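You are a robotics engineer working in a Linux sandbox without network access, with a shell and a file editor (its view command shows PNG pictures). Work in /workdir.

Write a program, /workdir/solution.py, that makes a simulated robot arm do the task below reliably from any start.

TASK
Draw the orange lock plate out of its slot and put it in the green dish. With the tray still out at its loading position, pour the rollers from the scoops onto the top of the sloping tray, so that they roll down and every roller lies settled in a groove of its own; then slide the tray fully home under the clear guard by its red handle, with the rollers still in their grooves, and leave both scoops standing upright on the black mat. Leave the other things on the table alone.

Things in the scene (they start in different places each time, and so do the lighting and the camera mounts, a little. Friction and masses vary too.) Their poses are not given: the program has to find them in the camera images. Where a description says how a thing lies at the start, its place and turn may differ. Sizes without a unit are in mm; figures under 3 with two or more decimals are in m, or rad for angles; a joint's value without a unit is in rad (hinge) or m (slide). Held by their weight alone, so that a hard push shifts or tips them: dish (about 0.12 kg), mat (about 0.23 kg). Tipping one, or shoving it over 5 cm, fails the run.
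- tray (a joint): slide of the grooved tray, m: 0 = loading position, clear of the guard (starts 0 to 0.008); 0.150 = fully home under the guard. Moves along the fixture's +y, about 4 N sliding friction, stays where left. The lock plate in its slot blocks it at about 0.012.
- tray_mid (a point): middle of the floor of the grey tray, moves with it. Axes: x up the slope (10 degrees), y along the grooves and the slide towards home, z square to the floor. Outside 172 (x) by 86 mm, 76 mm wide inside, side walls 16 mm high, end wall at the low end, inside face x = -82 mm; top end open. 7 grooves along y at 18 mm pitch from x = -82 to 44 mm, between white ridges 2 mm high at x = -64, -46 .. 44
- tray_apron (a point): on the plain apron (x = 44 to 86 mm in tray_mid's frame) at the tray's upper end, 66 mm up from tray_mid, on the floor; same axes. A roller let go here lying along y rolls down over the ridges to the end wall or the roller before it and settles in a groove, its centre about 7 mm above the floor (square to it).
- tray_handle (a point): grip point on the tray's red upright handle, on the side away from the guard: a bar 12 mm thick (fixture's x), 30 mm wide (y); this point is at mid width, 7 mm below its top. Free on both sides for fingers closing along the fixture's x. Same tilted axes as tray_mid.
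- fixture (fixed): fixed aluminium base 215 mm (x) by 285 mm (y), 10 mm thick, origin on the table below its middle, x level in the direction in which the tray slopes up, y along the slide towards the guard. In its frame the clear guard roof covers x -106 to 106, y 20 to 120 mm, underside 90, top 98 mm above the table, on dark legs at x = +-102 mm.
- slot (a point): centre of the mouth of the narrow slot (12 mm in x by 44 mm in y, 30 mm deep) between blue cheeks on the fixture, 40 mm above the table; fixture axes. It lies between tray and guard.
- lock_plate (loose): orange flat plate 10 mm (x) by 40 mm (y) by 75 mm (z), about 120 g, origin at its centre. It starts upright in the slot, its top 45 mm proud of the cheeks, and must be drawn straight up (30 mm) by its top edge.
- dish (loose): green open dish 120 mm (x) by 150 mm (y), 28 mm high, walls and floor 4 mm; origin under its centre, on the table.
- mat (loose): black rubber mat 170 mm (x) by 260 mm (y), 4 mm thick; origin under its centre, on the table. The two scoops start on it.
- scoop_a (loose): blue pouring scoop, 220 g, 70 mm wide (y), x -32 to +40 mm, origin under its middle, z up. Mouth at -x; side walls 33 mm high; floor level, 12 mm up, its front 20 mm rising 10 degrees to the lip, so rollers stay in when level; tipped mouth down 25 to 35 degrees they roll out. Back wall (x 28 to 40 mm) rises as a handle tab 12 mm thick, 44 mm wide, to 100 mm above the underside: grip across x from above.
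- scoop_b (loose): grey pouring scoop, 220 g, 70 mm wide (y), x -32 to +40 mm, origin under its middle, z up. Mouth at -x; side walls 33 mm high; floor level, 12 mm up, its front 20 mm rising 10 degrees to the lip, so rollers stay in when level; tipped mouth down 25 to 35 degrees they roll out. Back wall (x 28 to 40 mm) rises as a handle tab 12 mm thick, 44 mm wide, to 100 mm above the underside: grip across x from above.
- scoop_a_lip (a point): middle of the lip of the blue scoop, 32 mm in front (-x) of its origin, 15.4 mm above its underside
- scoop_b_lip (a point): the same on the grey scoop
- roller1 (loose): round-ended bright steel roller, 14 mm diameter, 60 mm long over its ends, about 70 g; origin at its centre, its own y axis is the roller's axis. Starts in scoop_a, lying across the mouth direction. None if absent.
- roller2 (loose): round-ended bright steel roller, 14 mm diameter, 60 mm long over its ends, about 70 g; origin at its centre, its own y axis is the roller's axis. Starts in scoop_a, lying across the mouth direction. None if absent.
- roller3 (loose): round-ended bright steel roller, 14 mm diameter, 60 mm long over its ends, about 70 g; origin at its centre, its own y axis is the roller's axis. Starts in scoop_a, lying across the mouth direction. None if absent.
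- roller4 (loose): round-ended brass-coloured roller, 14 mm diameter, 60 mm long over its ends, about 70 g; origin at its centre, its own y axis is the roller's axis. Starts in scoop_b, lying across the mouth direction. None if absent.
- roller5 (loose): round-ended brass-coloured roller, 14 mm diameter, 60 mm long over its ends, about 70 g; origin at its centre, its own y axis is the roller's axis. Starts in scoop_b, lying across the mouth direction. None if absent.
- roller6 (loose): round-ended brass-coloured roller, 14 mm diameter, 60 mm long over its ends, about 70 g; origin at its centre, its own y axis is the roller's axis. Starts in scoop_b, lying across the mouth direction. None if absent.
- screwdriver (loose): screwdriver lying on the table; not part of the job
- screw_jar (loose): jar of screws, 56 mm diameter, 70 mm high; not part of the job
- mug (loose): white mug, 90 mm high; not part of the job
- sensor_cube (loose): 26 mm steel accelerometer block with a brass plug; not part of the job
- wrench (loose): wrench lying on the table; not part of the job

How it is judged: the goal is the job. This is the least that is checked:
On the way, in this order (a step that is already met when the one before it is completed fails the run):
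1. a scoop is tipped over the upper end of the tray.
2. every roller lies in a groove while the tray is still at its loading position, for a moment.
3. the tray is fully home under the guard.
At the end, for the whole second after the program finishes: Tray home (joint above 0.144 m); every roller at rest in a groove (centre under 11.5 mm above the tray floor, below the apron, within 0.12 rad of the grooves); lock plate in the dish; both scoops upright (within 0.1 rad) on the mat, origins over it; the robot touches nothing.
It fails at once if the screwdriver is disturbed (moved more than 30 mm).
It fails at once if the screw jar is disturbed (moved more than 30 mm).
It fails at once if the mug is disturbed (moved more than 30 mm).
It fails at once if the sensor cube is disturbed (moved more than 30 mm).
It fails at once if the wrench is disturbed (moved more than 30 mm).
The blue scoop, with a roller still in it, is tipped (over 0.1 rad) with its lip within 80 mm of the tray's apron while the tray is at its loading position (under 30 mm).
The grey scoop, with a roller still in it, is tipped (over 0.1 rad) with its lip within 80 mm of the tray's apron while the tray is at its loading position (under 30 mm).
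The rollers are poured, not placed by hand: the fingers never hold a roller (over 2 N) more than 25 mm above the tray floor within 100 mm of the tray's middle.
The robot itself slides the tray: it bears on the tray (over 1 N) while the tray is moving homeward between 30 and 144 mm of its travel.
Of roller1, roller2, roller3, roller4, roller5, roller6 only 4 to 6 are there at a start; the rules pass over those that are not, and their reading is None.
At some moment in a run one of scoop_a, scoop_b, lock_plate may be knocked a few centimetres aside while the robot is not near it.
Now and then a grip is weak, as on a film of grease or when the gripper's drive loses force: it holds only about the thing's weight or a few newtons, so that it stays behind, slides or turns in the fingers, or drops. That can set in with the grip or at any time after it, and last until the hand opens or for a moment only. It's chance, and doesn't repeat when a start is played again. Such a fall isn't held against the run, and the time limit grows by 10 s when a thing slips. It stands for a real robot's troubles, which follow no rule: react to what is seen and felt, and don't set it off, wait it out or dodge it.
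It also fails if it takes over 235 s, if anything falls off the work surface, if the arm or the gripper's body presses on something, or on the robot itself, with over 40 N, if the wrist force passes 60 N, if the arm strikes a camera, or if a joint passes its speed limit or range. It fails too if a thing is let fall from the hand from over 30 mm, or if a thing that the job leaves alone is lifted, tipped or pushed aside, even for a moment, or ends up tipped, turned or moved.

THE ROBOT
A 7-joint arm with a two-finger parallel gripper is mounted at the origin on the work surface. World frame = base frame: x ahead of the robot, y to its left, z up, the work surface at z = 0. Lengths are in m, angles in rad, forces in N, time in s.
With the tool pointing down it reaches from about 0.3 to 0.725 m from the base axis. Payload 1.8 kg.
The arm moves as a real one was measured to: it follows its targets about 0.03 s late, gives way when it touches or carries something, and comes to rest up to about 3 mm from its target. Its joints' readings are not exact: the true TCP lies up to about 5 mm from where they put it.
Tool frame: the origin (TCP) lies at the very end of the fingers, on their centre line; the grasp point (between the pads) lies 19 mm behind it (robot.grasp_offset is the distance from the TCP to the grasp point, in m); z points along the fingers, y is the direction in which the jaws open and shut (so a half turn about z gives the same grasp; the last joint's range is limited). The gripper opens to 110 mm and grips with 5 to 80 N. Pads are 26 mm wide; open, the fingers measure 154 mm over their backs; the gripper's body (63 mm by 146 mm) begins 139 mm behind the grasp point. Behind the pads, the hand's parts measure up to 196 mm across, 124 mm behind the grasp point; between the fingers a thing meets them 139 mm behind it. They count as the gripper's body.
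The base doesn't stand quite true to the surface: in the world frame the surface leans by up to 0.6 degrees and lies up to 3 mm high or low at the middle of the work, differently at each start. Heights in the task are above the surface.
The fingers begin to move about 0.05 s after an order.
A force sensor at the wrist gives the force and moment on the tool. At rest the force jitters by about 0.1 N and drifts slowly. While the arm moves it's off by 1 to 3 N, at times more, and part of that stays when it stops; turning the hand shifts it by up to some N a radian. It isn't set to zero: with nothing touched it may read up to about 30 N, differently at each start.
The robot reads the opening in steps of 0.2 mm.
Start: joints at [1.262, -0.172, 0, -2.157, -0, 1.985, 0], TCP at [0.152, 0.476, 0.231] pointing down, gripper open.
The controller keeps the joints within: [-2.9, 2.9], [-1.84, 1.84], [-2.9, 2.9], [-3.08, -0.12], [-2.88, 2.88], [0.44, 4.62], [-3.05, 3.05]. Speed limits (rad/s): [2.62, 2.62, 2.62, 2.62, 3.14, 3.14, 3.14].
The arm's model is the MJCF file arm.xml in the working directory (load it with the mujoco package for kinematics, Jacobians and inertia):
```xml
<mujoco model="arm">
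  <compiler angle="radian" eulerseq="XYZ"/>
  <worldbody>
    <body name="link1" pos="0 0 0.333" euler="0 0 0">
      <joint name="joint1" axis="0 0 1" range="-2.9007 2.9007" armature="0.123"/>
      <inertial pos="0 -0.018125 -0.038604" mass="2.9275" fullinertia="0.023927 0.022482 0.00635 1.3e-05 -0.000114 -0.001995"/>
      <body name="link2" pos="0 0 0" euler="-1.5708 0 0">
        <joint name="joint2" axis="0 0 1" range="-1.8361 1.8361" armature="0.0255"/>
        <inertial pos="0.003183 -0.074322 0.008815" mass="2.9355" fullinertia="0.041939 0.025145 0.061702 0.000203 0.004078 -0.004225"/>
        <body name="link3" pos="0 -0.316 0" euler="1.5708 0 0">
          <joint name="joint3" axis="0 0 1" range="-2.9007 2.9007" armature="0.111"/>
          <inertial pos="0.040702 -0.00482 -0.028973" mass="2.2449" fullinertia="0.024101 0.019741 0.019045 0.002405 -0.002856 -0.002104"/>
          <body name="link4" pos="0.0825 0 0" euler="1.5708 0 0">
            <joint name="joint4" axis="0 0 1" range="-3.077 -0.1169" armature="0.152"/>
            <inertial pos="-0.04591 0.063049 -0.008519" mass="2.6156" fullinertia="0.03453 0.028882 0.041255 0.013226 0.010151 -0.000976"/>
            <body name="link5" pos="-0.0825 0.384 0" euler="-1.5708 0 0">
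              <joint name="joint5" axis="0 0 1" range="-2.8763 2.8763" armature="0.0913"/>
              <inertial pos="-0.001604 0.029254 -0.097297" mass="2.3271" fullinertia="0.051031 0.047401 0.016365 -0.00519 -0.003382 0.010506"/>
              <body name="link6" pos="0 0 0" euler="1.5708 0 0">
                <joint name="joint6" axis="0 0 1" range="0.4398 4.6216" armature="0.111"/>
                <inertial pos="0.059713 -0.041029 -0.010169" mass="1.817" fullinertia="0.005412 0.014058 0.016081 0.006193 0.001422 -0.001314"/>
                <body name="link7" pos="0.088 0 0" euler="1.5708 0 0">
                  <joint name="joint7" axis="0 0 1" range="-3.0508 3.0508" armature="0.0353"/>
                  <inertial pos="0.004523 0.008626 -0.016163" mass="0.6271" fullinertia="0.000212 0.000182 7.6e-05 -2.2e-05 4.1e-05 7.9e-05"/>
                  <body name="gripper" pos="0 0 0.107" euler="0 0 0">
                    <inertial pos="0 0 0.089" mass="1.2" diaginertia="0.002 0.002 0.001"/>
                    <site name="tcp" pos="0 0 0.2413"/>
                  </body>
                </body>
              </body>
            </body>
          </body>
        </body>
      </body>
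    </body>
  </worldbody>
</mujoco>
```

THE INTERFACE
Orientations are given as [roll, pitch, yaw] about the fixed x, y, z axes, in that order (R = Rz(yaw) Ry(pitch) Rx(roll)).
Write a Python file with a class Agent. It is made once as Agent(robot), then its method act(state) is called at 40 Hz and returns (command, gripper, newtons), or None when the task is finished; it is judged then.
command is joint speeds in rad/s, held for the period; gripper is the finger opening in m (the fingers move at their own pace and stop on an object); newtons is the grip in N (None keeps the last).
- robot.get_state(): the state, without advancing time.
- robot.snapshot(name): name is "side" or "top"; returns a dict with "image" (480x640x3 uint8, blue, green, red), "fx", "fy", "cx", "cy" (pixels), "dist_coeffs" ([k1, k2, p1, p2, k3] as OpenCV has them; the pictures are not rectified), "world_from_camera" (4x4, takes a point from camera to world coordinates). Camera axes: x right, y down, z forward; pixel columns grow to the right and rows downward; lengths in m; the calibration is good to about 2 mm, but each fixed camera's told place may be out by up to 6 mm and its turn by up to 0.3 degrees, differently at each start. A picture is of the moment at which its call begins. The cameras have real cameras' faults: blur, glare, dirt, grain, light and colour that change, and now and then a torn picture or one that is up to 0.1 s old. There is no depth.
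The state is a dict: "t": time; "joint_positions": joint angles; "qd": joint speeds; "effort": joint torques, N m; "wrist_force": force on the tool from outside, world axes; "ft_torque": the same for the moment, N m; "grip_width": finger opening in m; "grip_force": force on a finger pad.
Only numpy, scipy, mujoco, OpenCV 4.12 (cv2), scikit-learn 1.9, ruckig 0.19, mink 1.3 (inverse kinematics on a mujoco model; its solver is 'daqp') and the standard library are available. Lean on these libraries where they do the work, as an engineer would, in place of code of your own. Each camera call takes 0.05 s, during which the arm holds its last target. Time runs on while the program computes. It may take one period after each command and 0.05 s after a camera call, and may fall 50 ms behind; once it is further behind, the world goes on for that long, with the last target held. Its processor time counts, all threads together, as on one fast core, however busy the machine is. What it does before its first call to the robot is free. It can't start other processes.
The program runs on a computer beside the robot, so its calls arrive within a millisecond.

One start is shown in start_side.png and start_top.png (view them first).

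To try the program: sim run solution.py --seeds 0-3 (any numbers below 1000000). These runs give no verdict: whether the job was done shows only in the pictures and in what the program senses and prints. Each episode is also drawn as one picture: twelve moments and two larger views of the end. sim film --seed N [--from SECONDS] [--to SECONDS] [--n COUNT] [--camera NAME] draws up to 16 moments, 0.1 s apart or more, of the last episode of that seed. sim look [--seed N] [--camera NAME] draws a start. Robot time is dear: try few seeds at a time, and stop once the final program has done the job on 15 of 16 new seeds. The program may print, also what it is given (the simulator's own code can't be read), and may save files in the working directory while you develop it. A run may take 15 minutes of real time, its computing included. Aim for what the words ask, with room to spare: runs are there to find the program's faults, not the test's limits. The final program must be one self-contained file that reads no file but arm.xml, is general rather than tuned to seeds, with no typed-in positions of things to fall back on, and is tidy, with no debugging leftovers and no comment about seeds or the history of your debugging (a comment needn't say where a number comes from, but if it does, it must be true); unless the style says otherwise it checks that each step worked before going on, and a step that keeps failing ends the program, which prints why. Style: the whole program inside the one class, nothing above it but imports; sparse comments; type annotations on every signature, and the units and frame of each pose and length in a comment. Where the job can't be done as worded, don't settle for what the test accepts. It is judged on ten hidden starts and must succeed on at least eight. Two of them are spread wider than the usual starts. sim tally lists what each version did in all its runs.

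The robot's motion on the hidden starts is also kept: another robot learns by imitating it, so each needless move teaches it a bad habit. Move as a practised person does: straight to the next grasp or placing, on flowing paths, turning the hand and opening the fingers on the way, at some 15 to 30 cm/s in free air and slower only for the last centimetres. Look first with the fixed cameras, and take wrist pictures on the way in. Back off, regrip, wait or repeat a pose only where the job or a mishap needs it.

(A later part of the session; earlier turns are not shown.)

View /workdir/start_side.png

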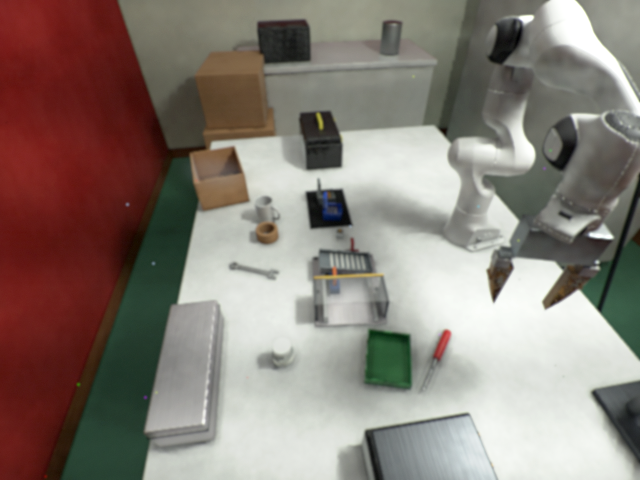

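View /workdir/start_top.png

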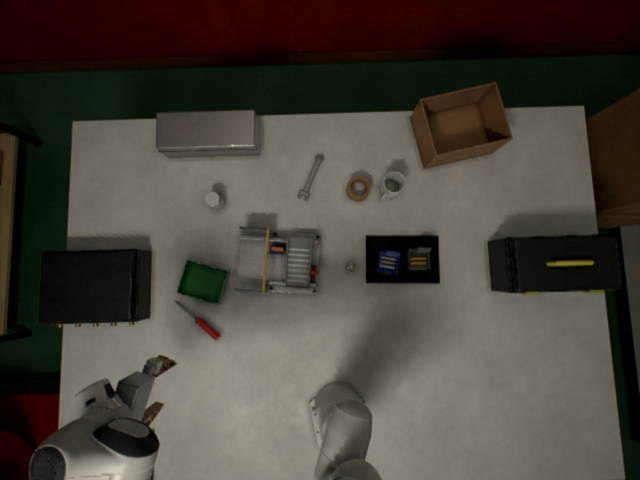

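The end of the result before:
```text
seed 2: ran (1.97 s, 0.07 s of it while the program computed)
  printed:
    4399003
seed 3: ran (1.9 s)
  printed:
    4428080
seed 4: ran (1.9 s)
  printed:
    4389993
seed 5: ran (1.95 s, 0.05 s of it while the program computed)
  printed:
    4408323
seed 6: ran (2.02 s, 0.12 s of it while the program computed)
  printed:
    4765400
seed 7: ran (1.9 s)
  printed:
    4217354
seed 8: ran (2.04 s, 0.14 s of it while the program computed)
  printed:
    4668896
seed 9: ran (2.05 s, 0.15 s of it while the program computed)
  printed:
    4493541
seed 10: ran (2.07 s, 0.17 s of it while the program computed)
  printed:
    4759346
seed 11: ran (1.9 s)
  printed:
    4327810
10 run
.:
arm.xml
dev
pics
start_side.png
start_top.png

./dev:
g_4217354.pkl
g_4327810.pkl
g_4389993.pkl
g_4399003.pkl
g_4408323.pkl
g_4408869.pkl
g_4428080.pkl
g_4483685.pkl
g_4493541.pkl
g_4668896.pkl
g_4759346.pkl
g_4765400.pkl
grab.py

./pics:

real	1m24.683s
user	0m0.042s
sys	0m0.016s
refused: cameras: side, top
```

```bash
cd /workdir/dev; i=0; for h in 4483685 4408869 4399003 4428080 4389993 4408323 4765400 4217354 4668896 4493541 4759346 4327810; do mv g_$h.pkl s$i.pkl; i=$((i+1)); done
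cat > v.py <<'E'
import pickle,cv2,numpy as np
D=[pickle.load(open(f's{i}.pkl','rb')) for i in range(12)]
for c in ['top','side']:
    ims=[d[c][0]['image'] for d in D]
    cv2.imwrite(f'all_{c}.png',np.vstack([np.hstack(ims[i*3:i*3+3]) for i in range(4)]))
d=D[0]
m=np.mean([s['image'] for s in d['top']],0).astype(np.uint8)
cv2.imwrite('z_top.png',np.vstack([cv2.resize(x[215:315,165:455],None,fx=6,fy=6,interpolation=cv2.INTER_CUBIC) for x in (d['top'][0]['image'],m)]))
m=np.mean([s['image'] for s in d['side']],0).astype(np.uint8)
cv2.imwrite('z_side.png',np.hstack([cv2.resize(x[165:400,285:425],None,fx=6,fy=6,interpolation=cv2.INTER_CUBIC) for x in (d['side'][0]['image'],m)]))
E
python v.py
```

View /workdir/dev/all_top.png

View /workdir/dev/all_side.png

View /workdir/dev/z_top.png

View /workdir/dev/z_side.png

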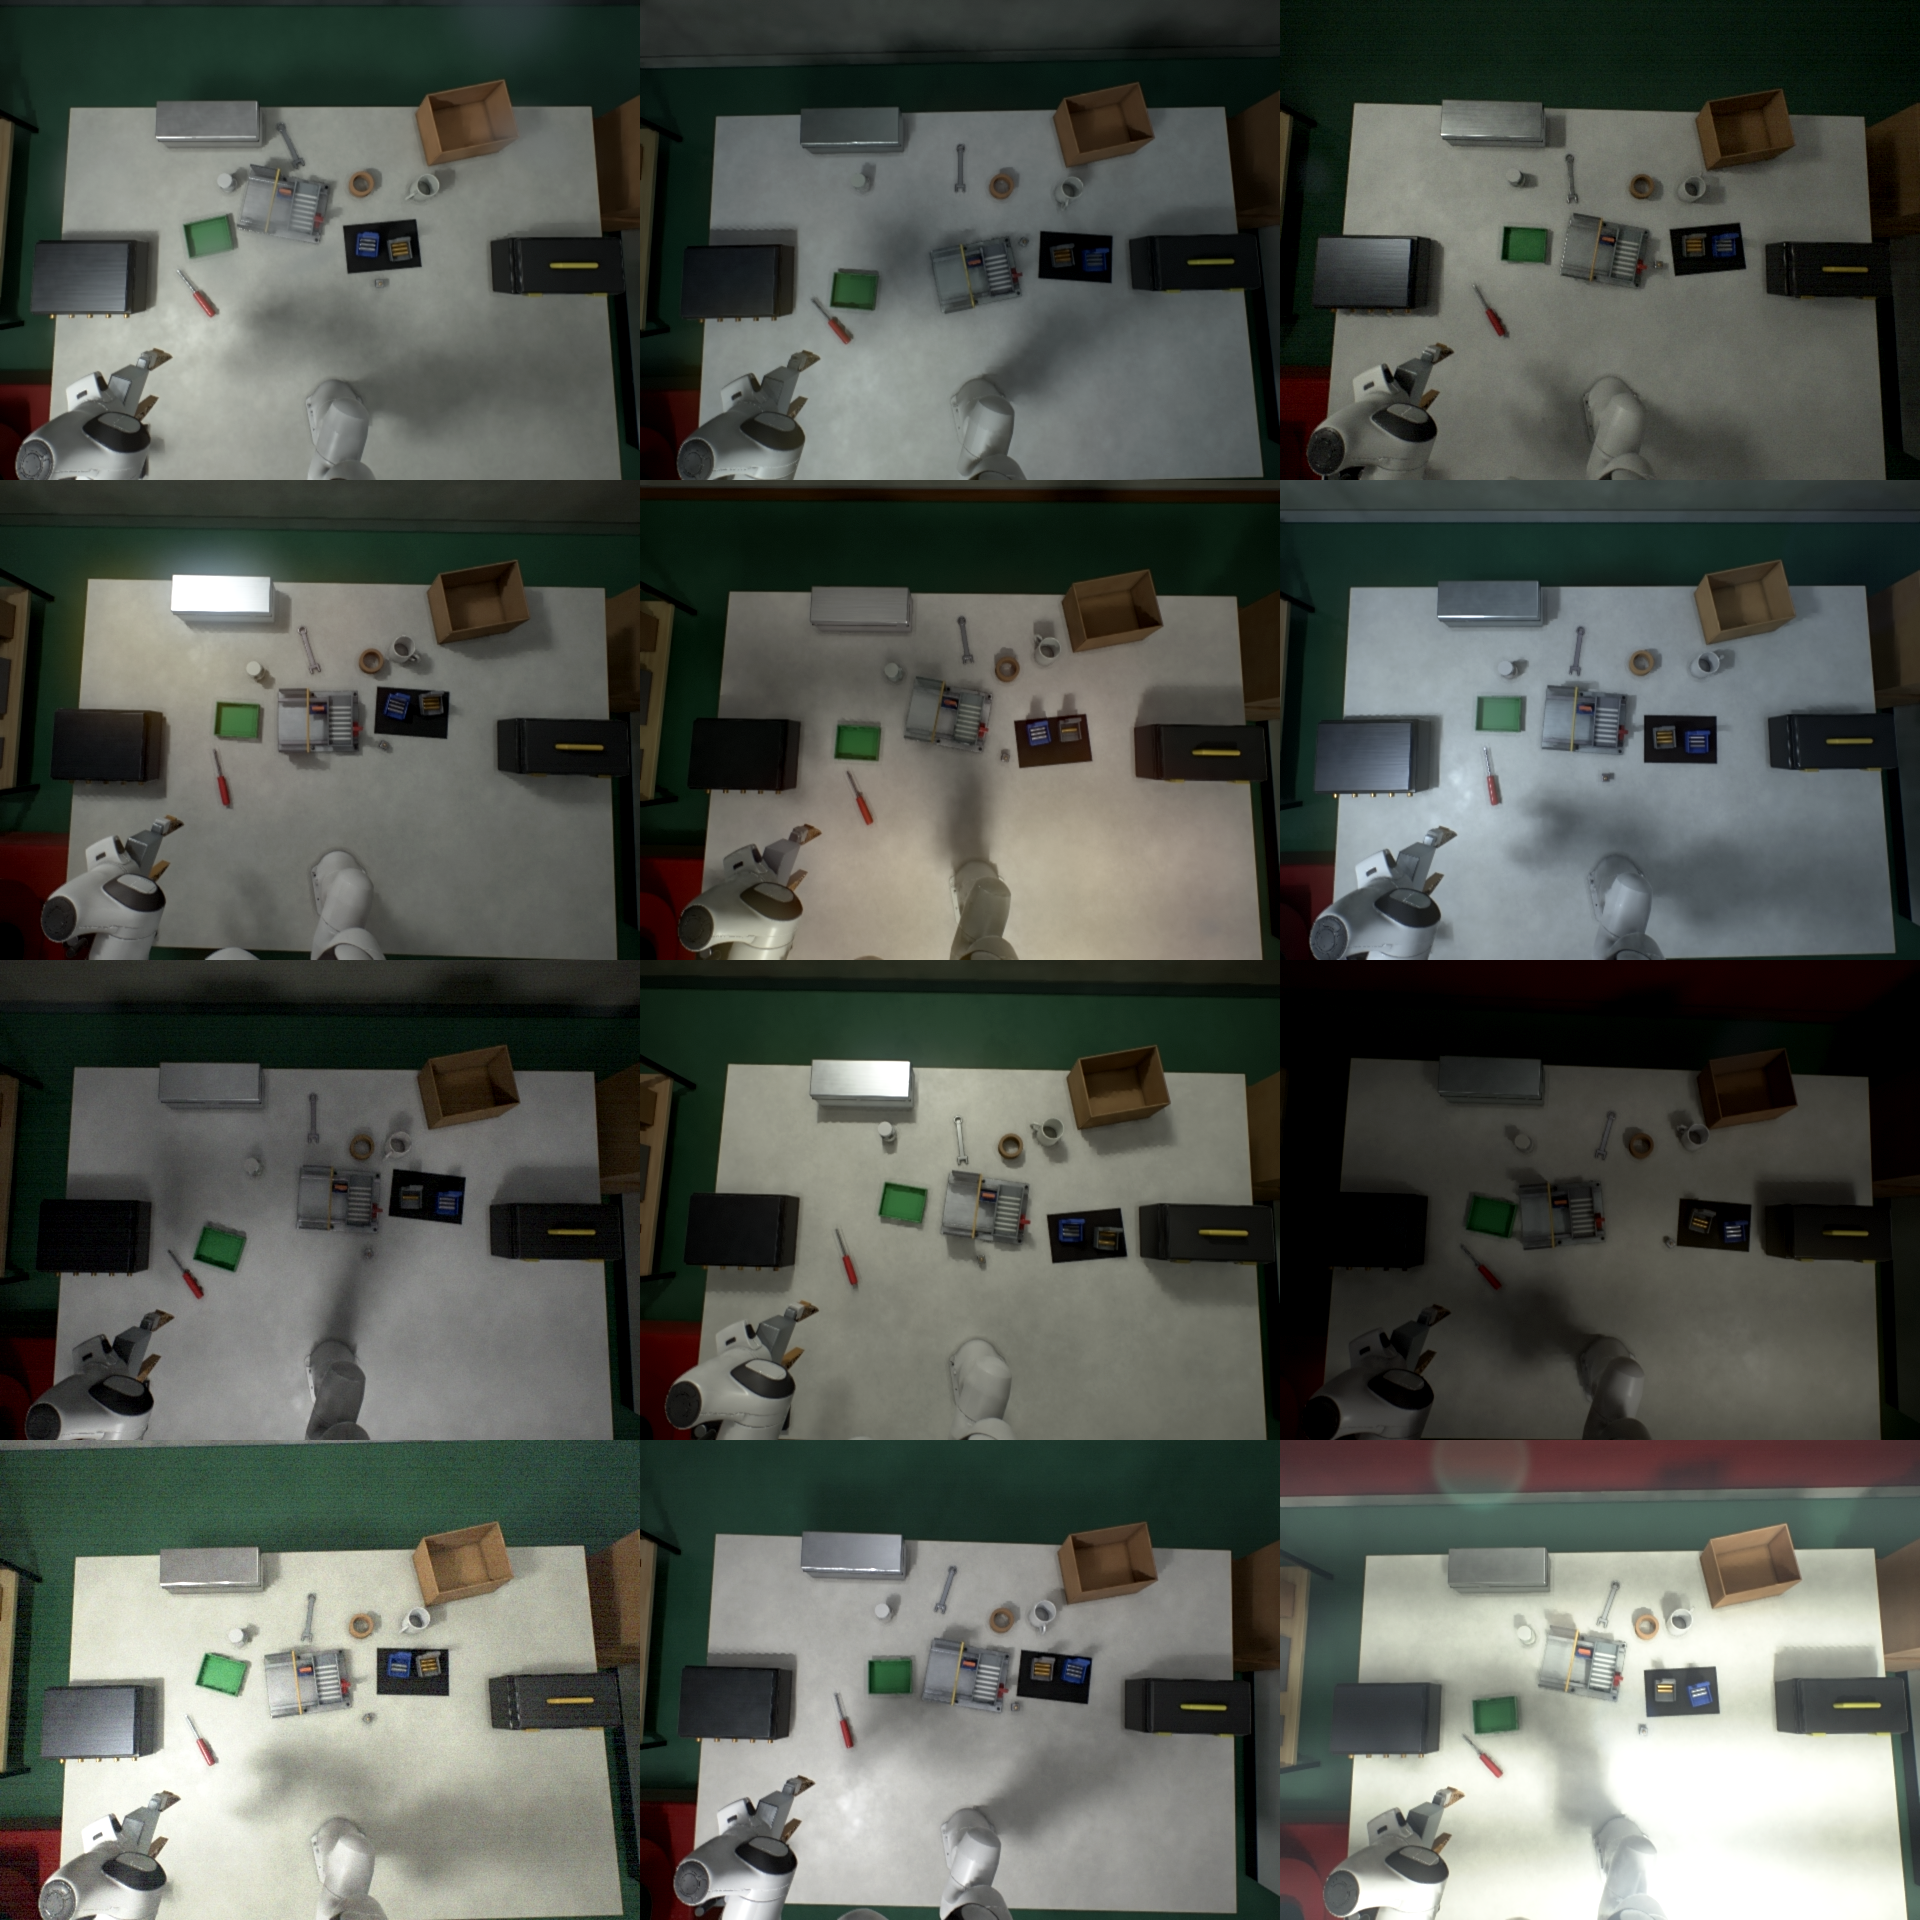

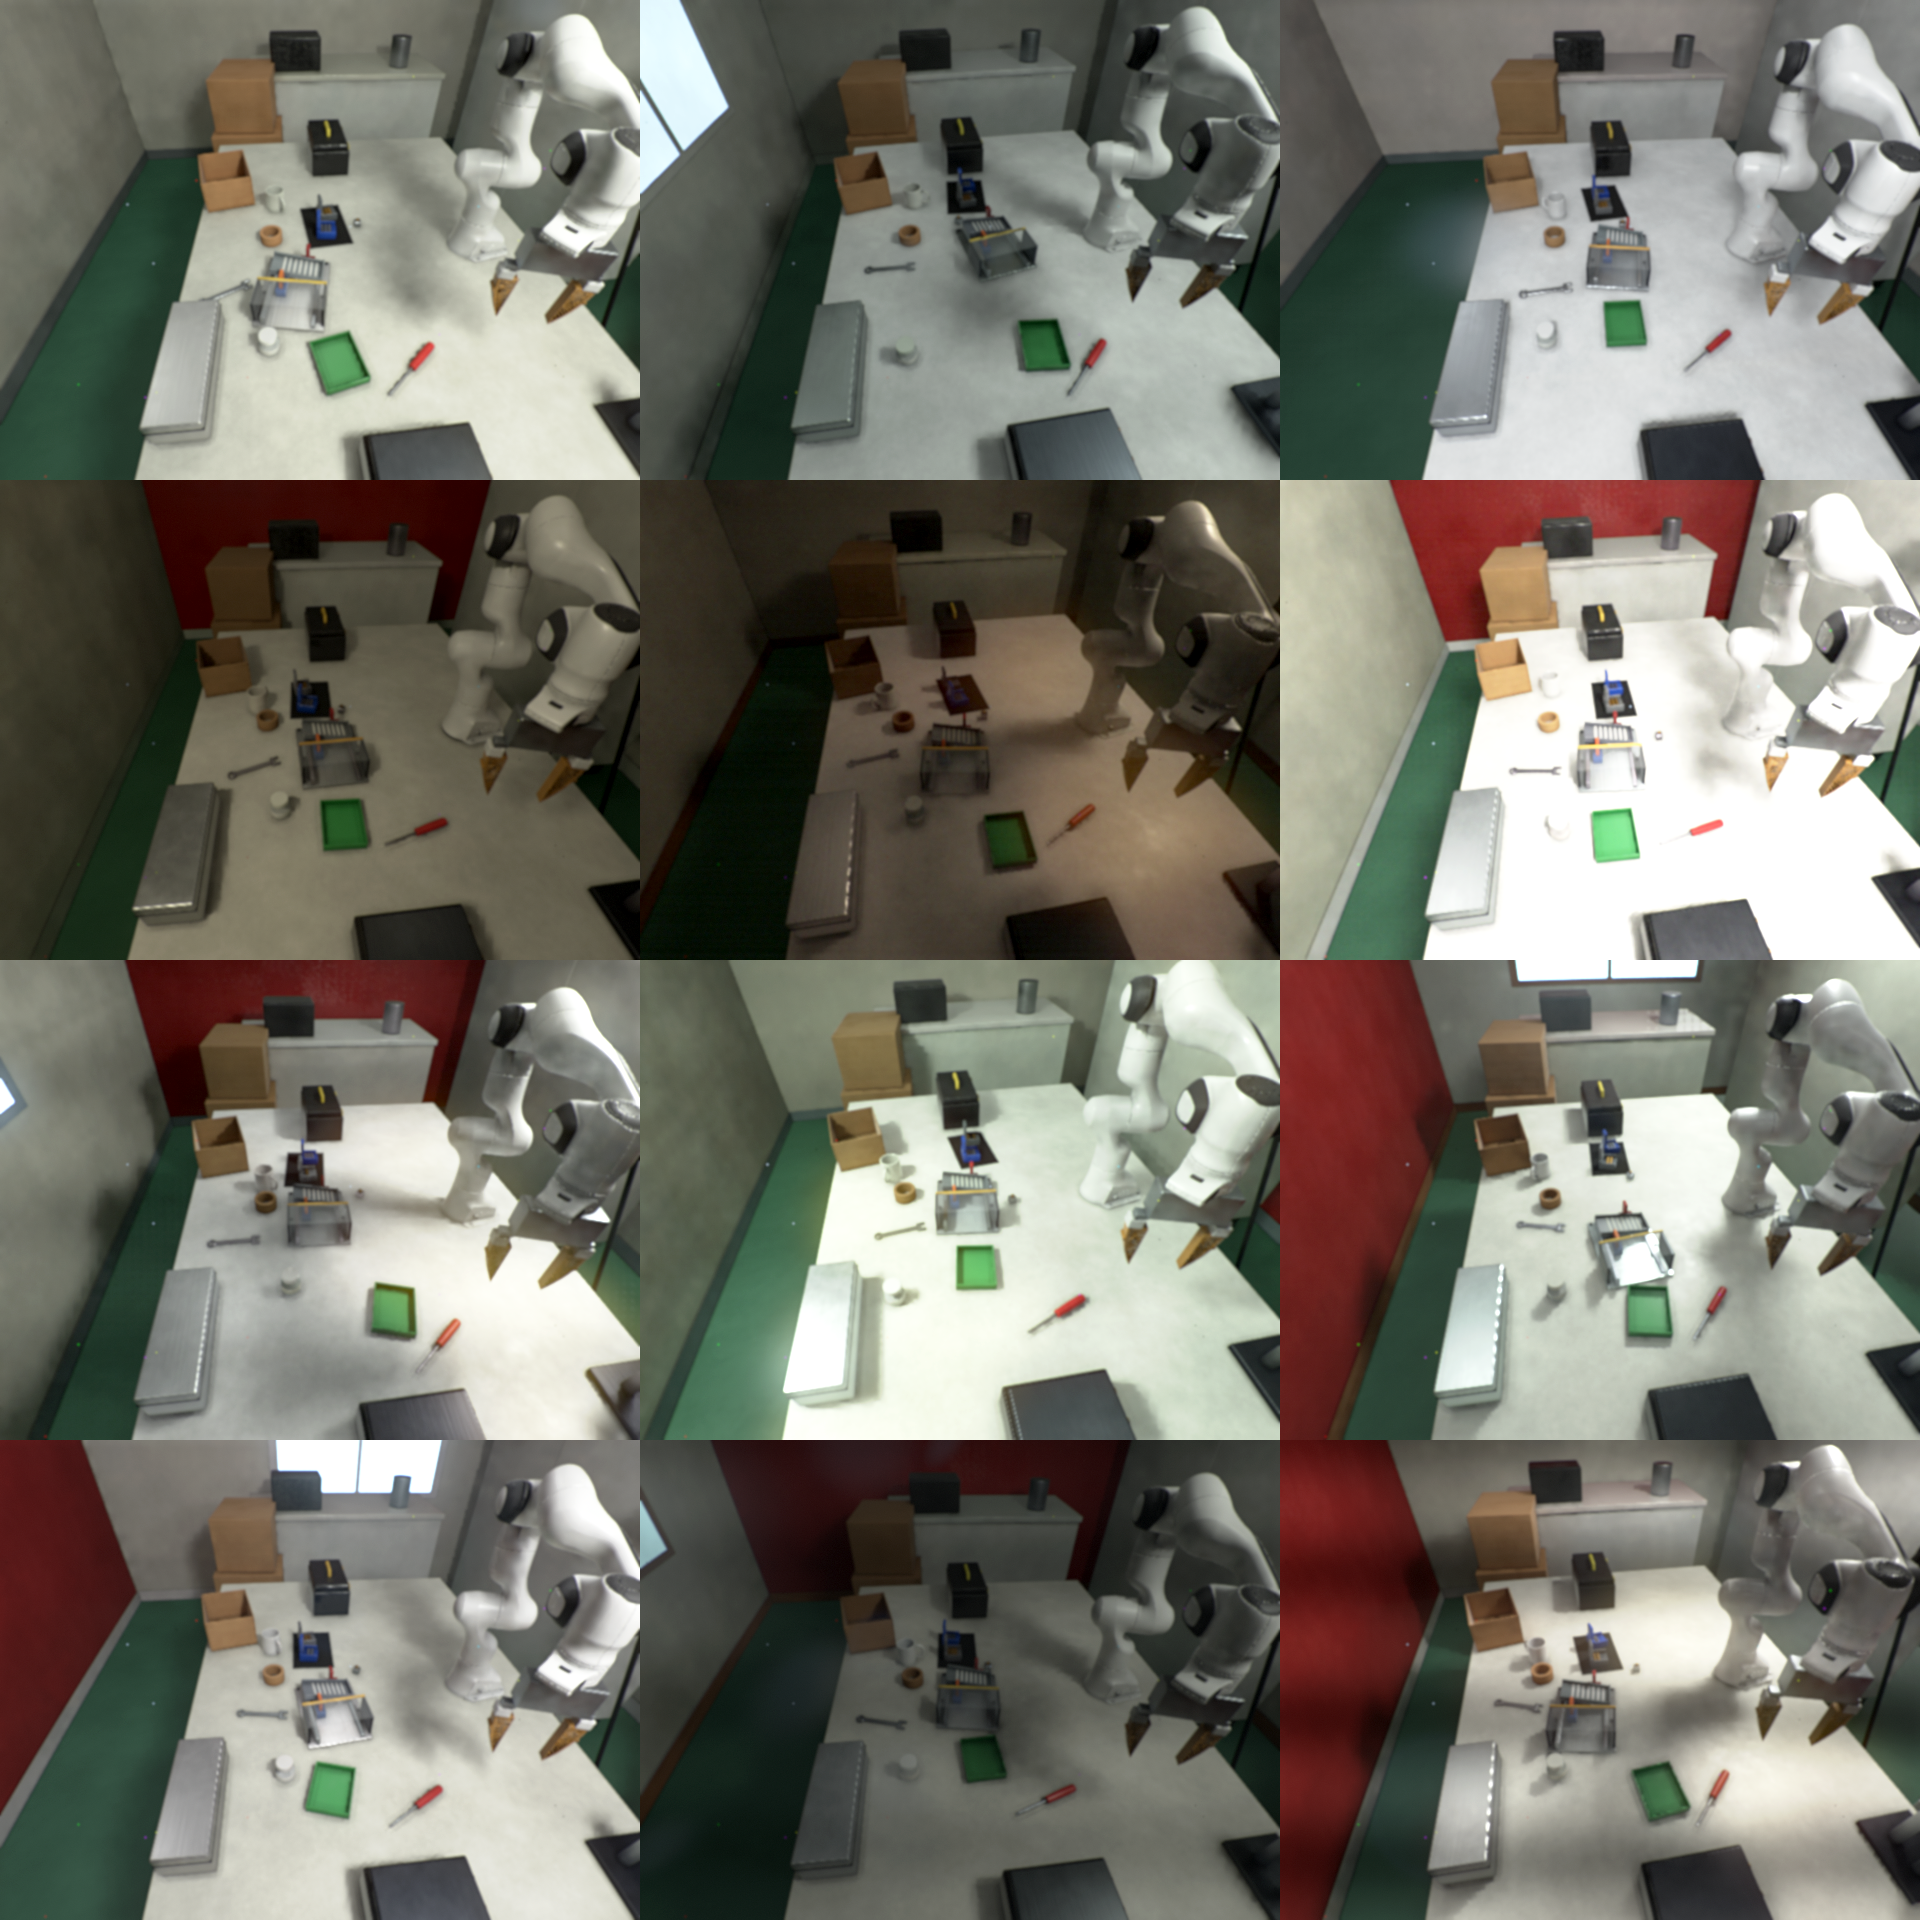

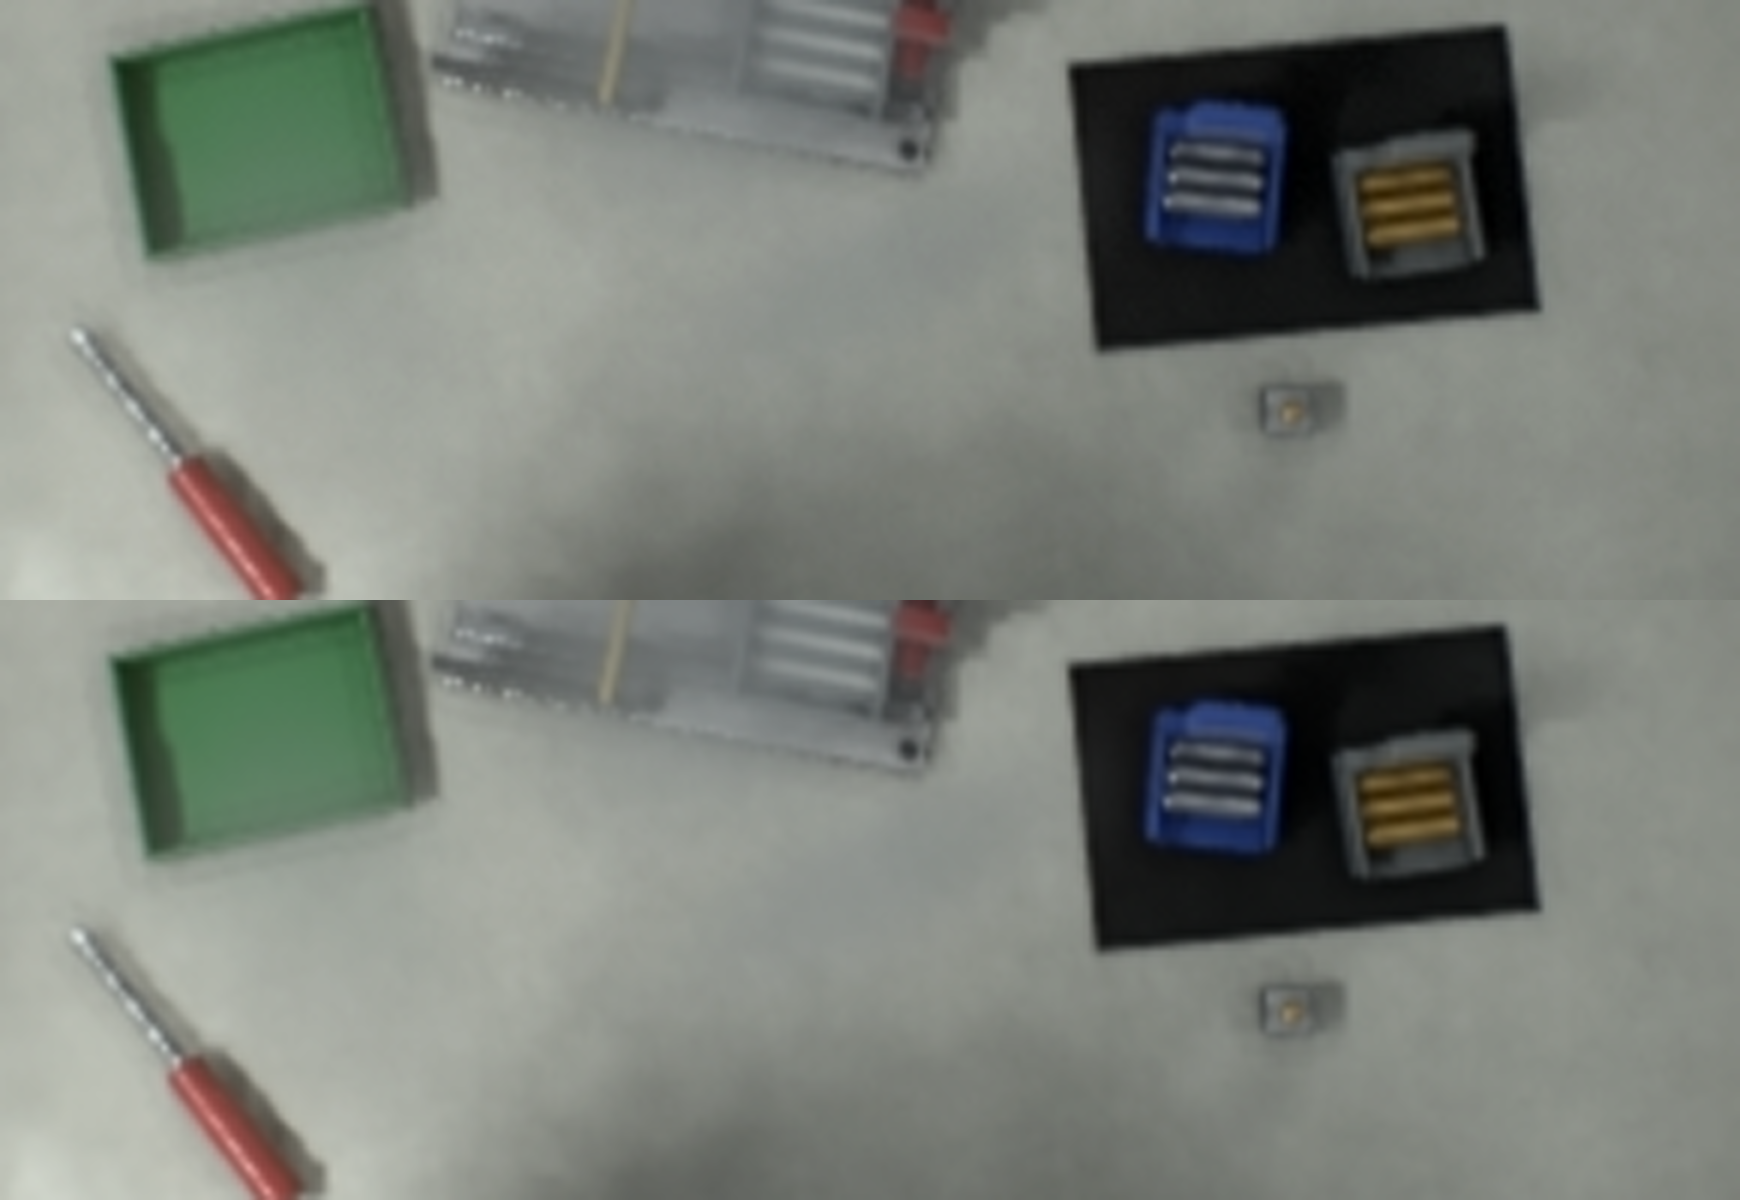

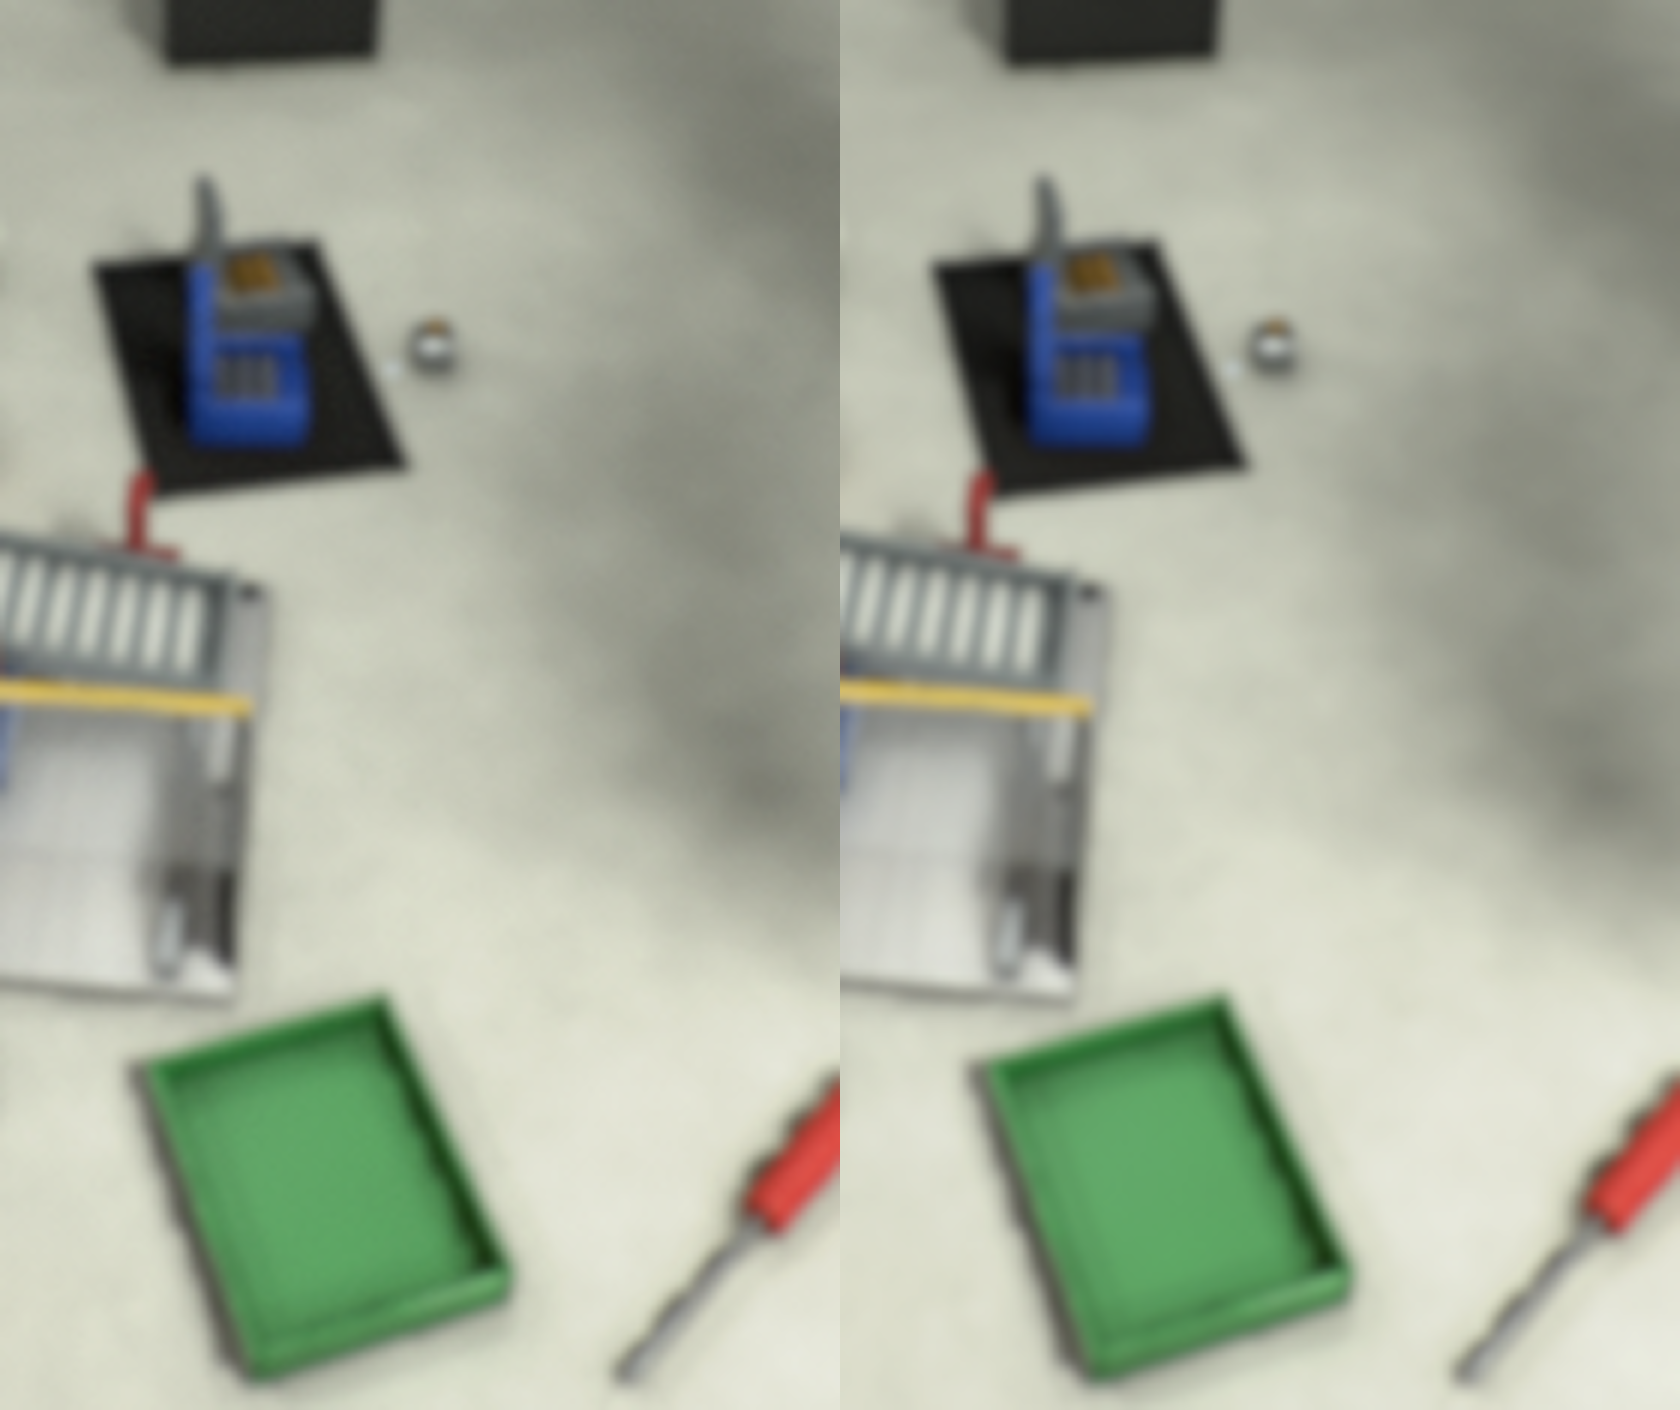

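```bash
cd /workdir/dev; cat > v.py <<'E'
import pickle,cv2,numpy as np
D=[pickle.load(open(f's{i}.pkl','rb')) for i in range(12)]
ct={0:(287,205),3:(320,240),5:(305,240),7:(345,250),10:(325,235),2:(325,250)}
cs={0:(292,285),3:(335,270),5:(330,272),7:(328,238),10:(328,250),2:(338,255)}
for c,cc in (('top',ct),('side',cs)):
    o=[]
    for i,(u,v) in cc.items():
        m=np.mean([s['image'] for s in D[i][c]],0)[v-50:v+50,u-55:u+55]
        m=np.clip(m/np.percentile(m,99)*255,0,255).astype(np.uint8)
        o.append(cv2.resize(m,None,fx=6,fy=6,interpolation=cv2.INTER_CUBIC))
    cv2.imwrite(f'z_{c}.png',np.vstack([np.hstack(o[:3]),np.hstack(o[3:])]))
E
python v.py
```

View /workdir/dev/z_top.png

View /workdir/dev/z_side.png

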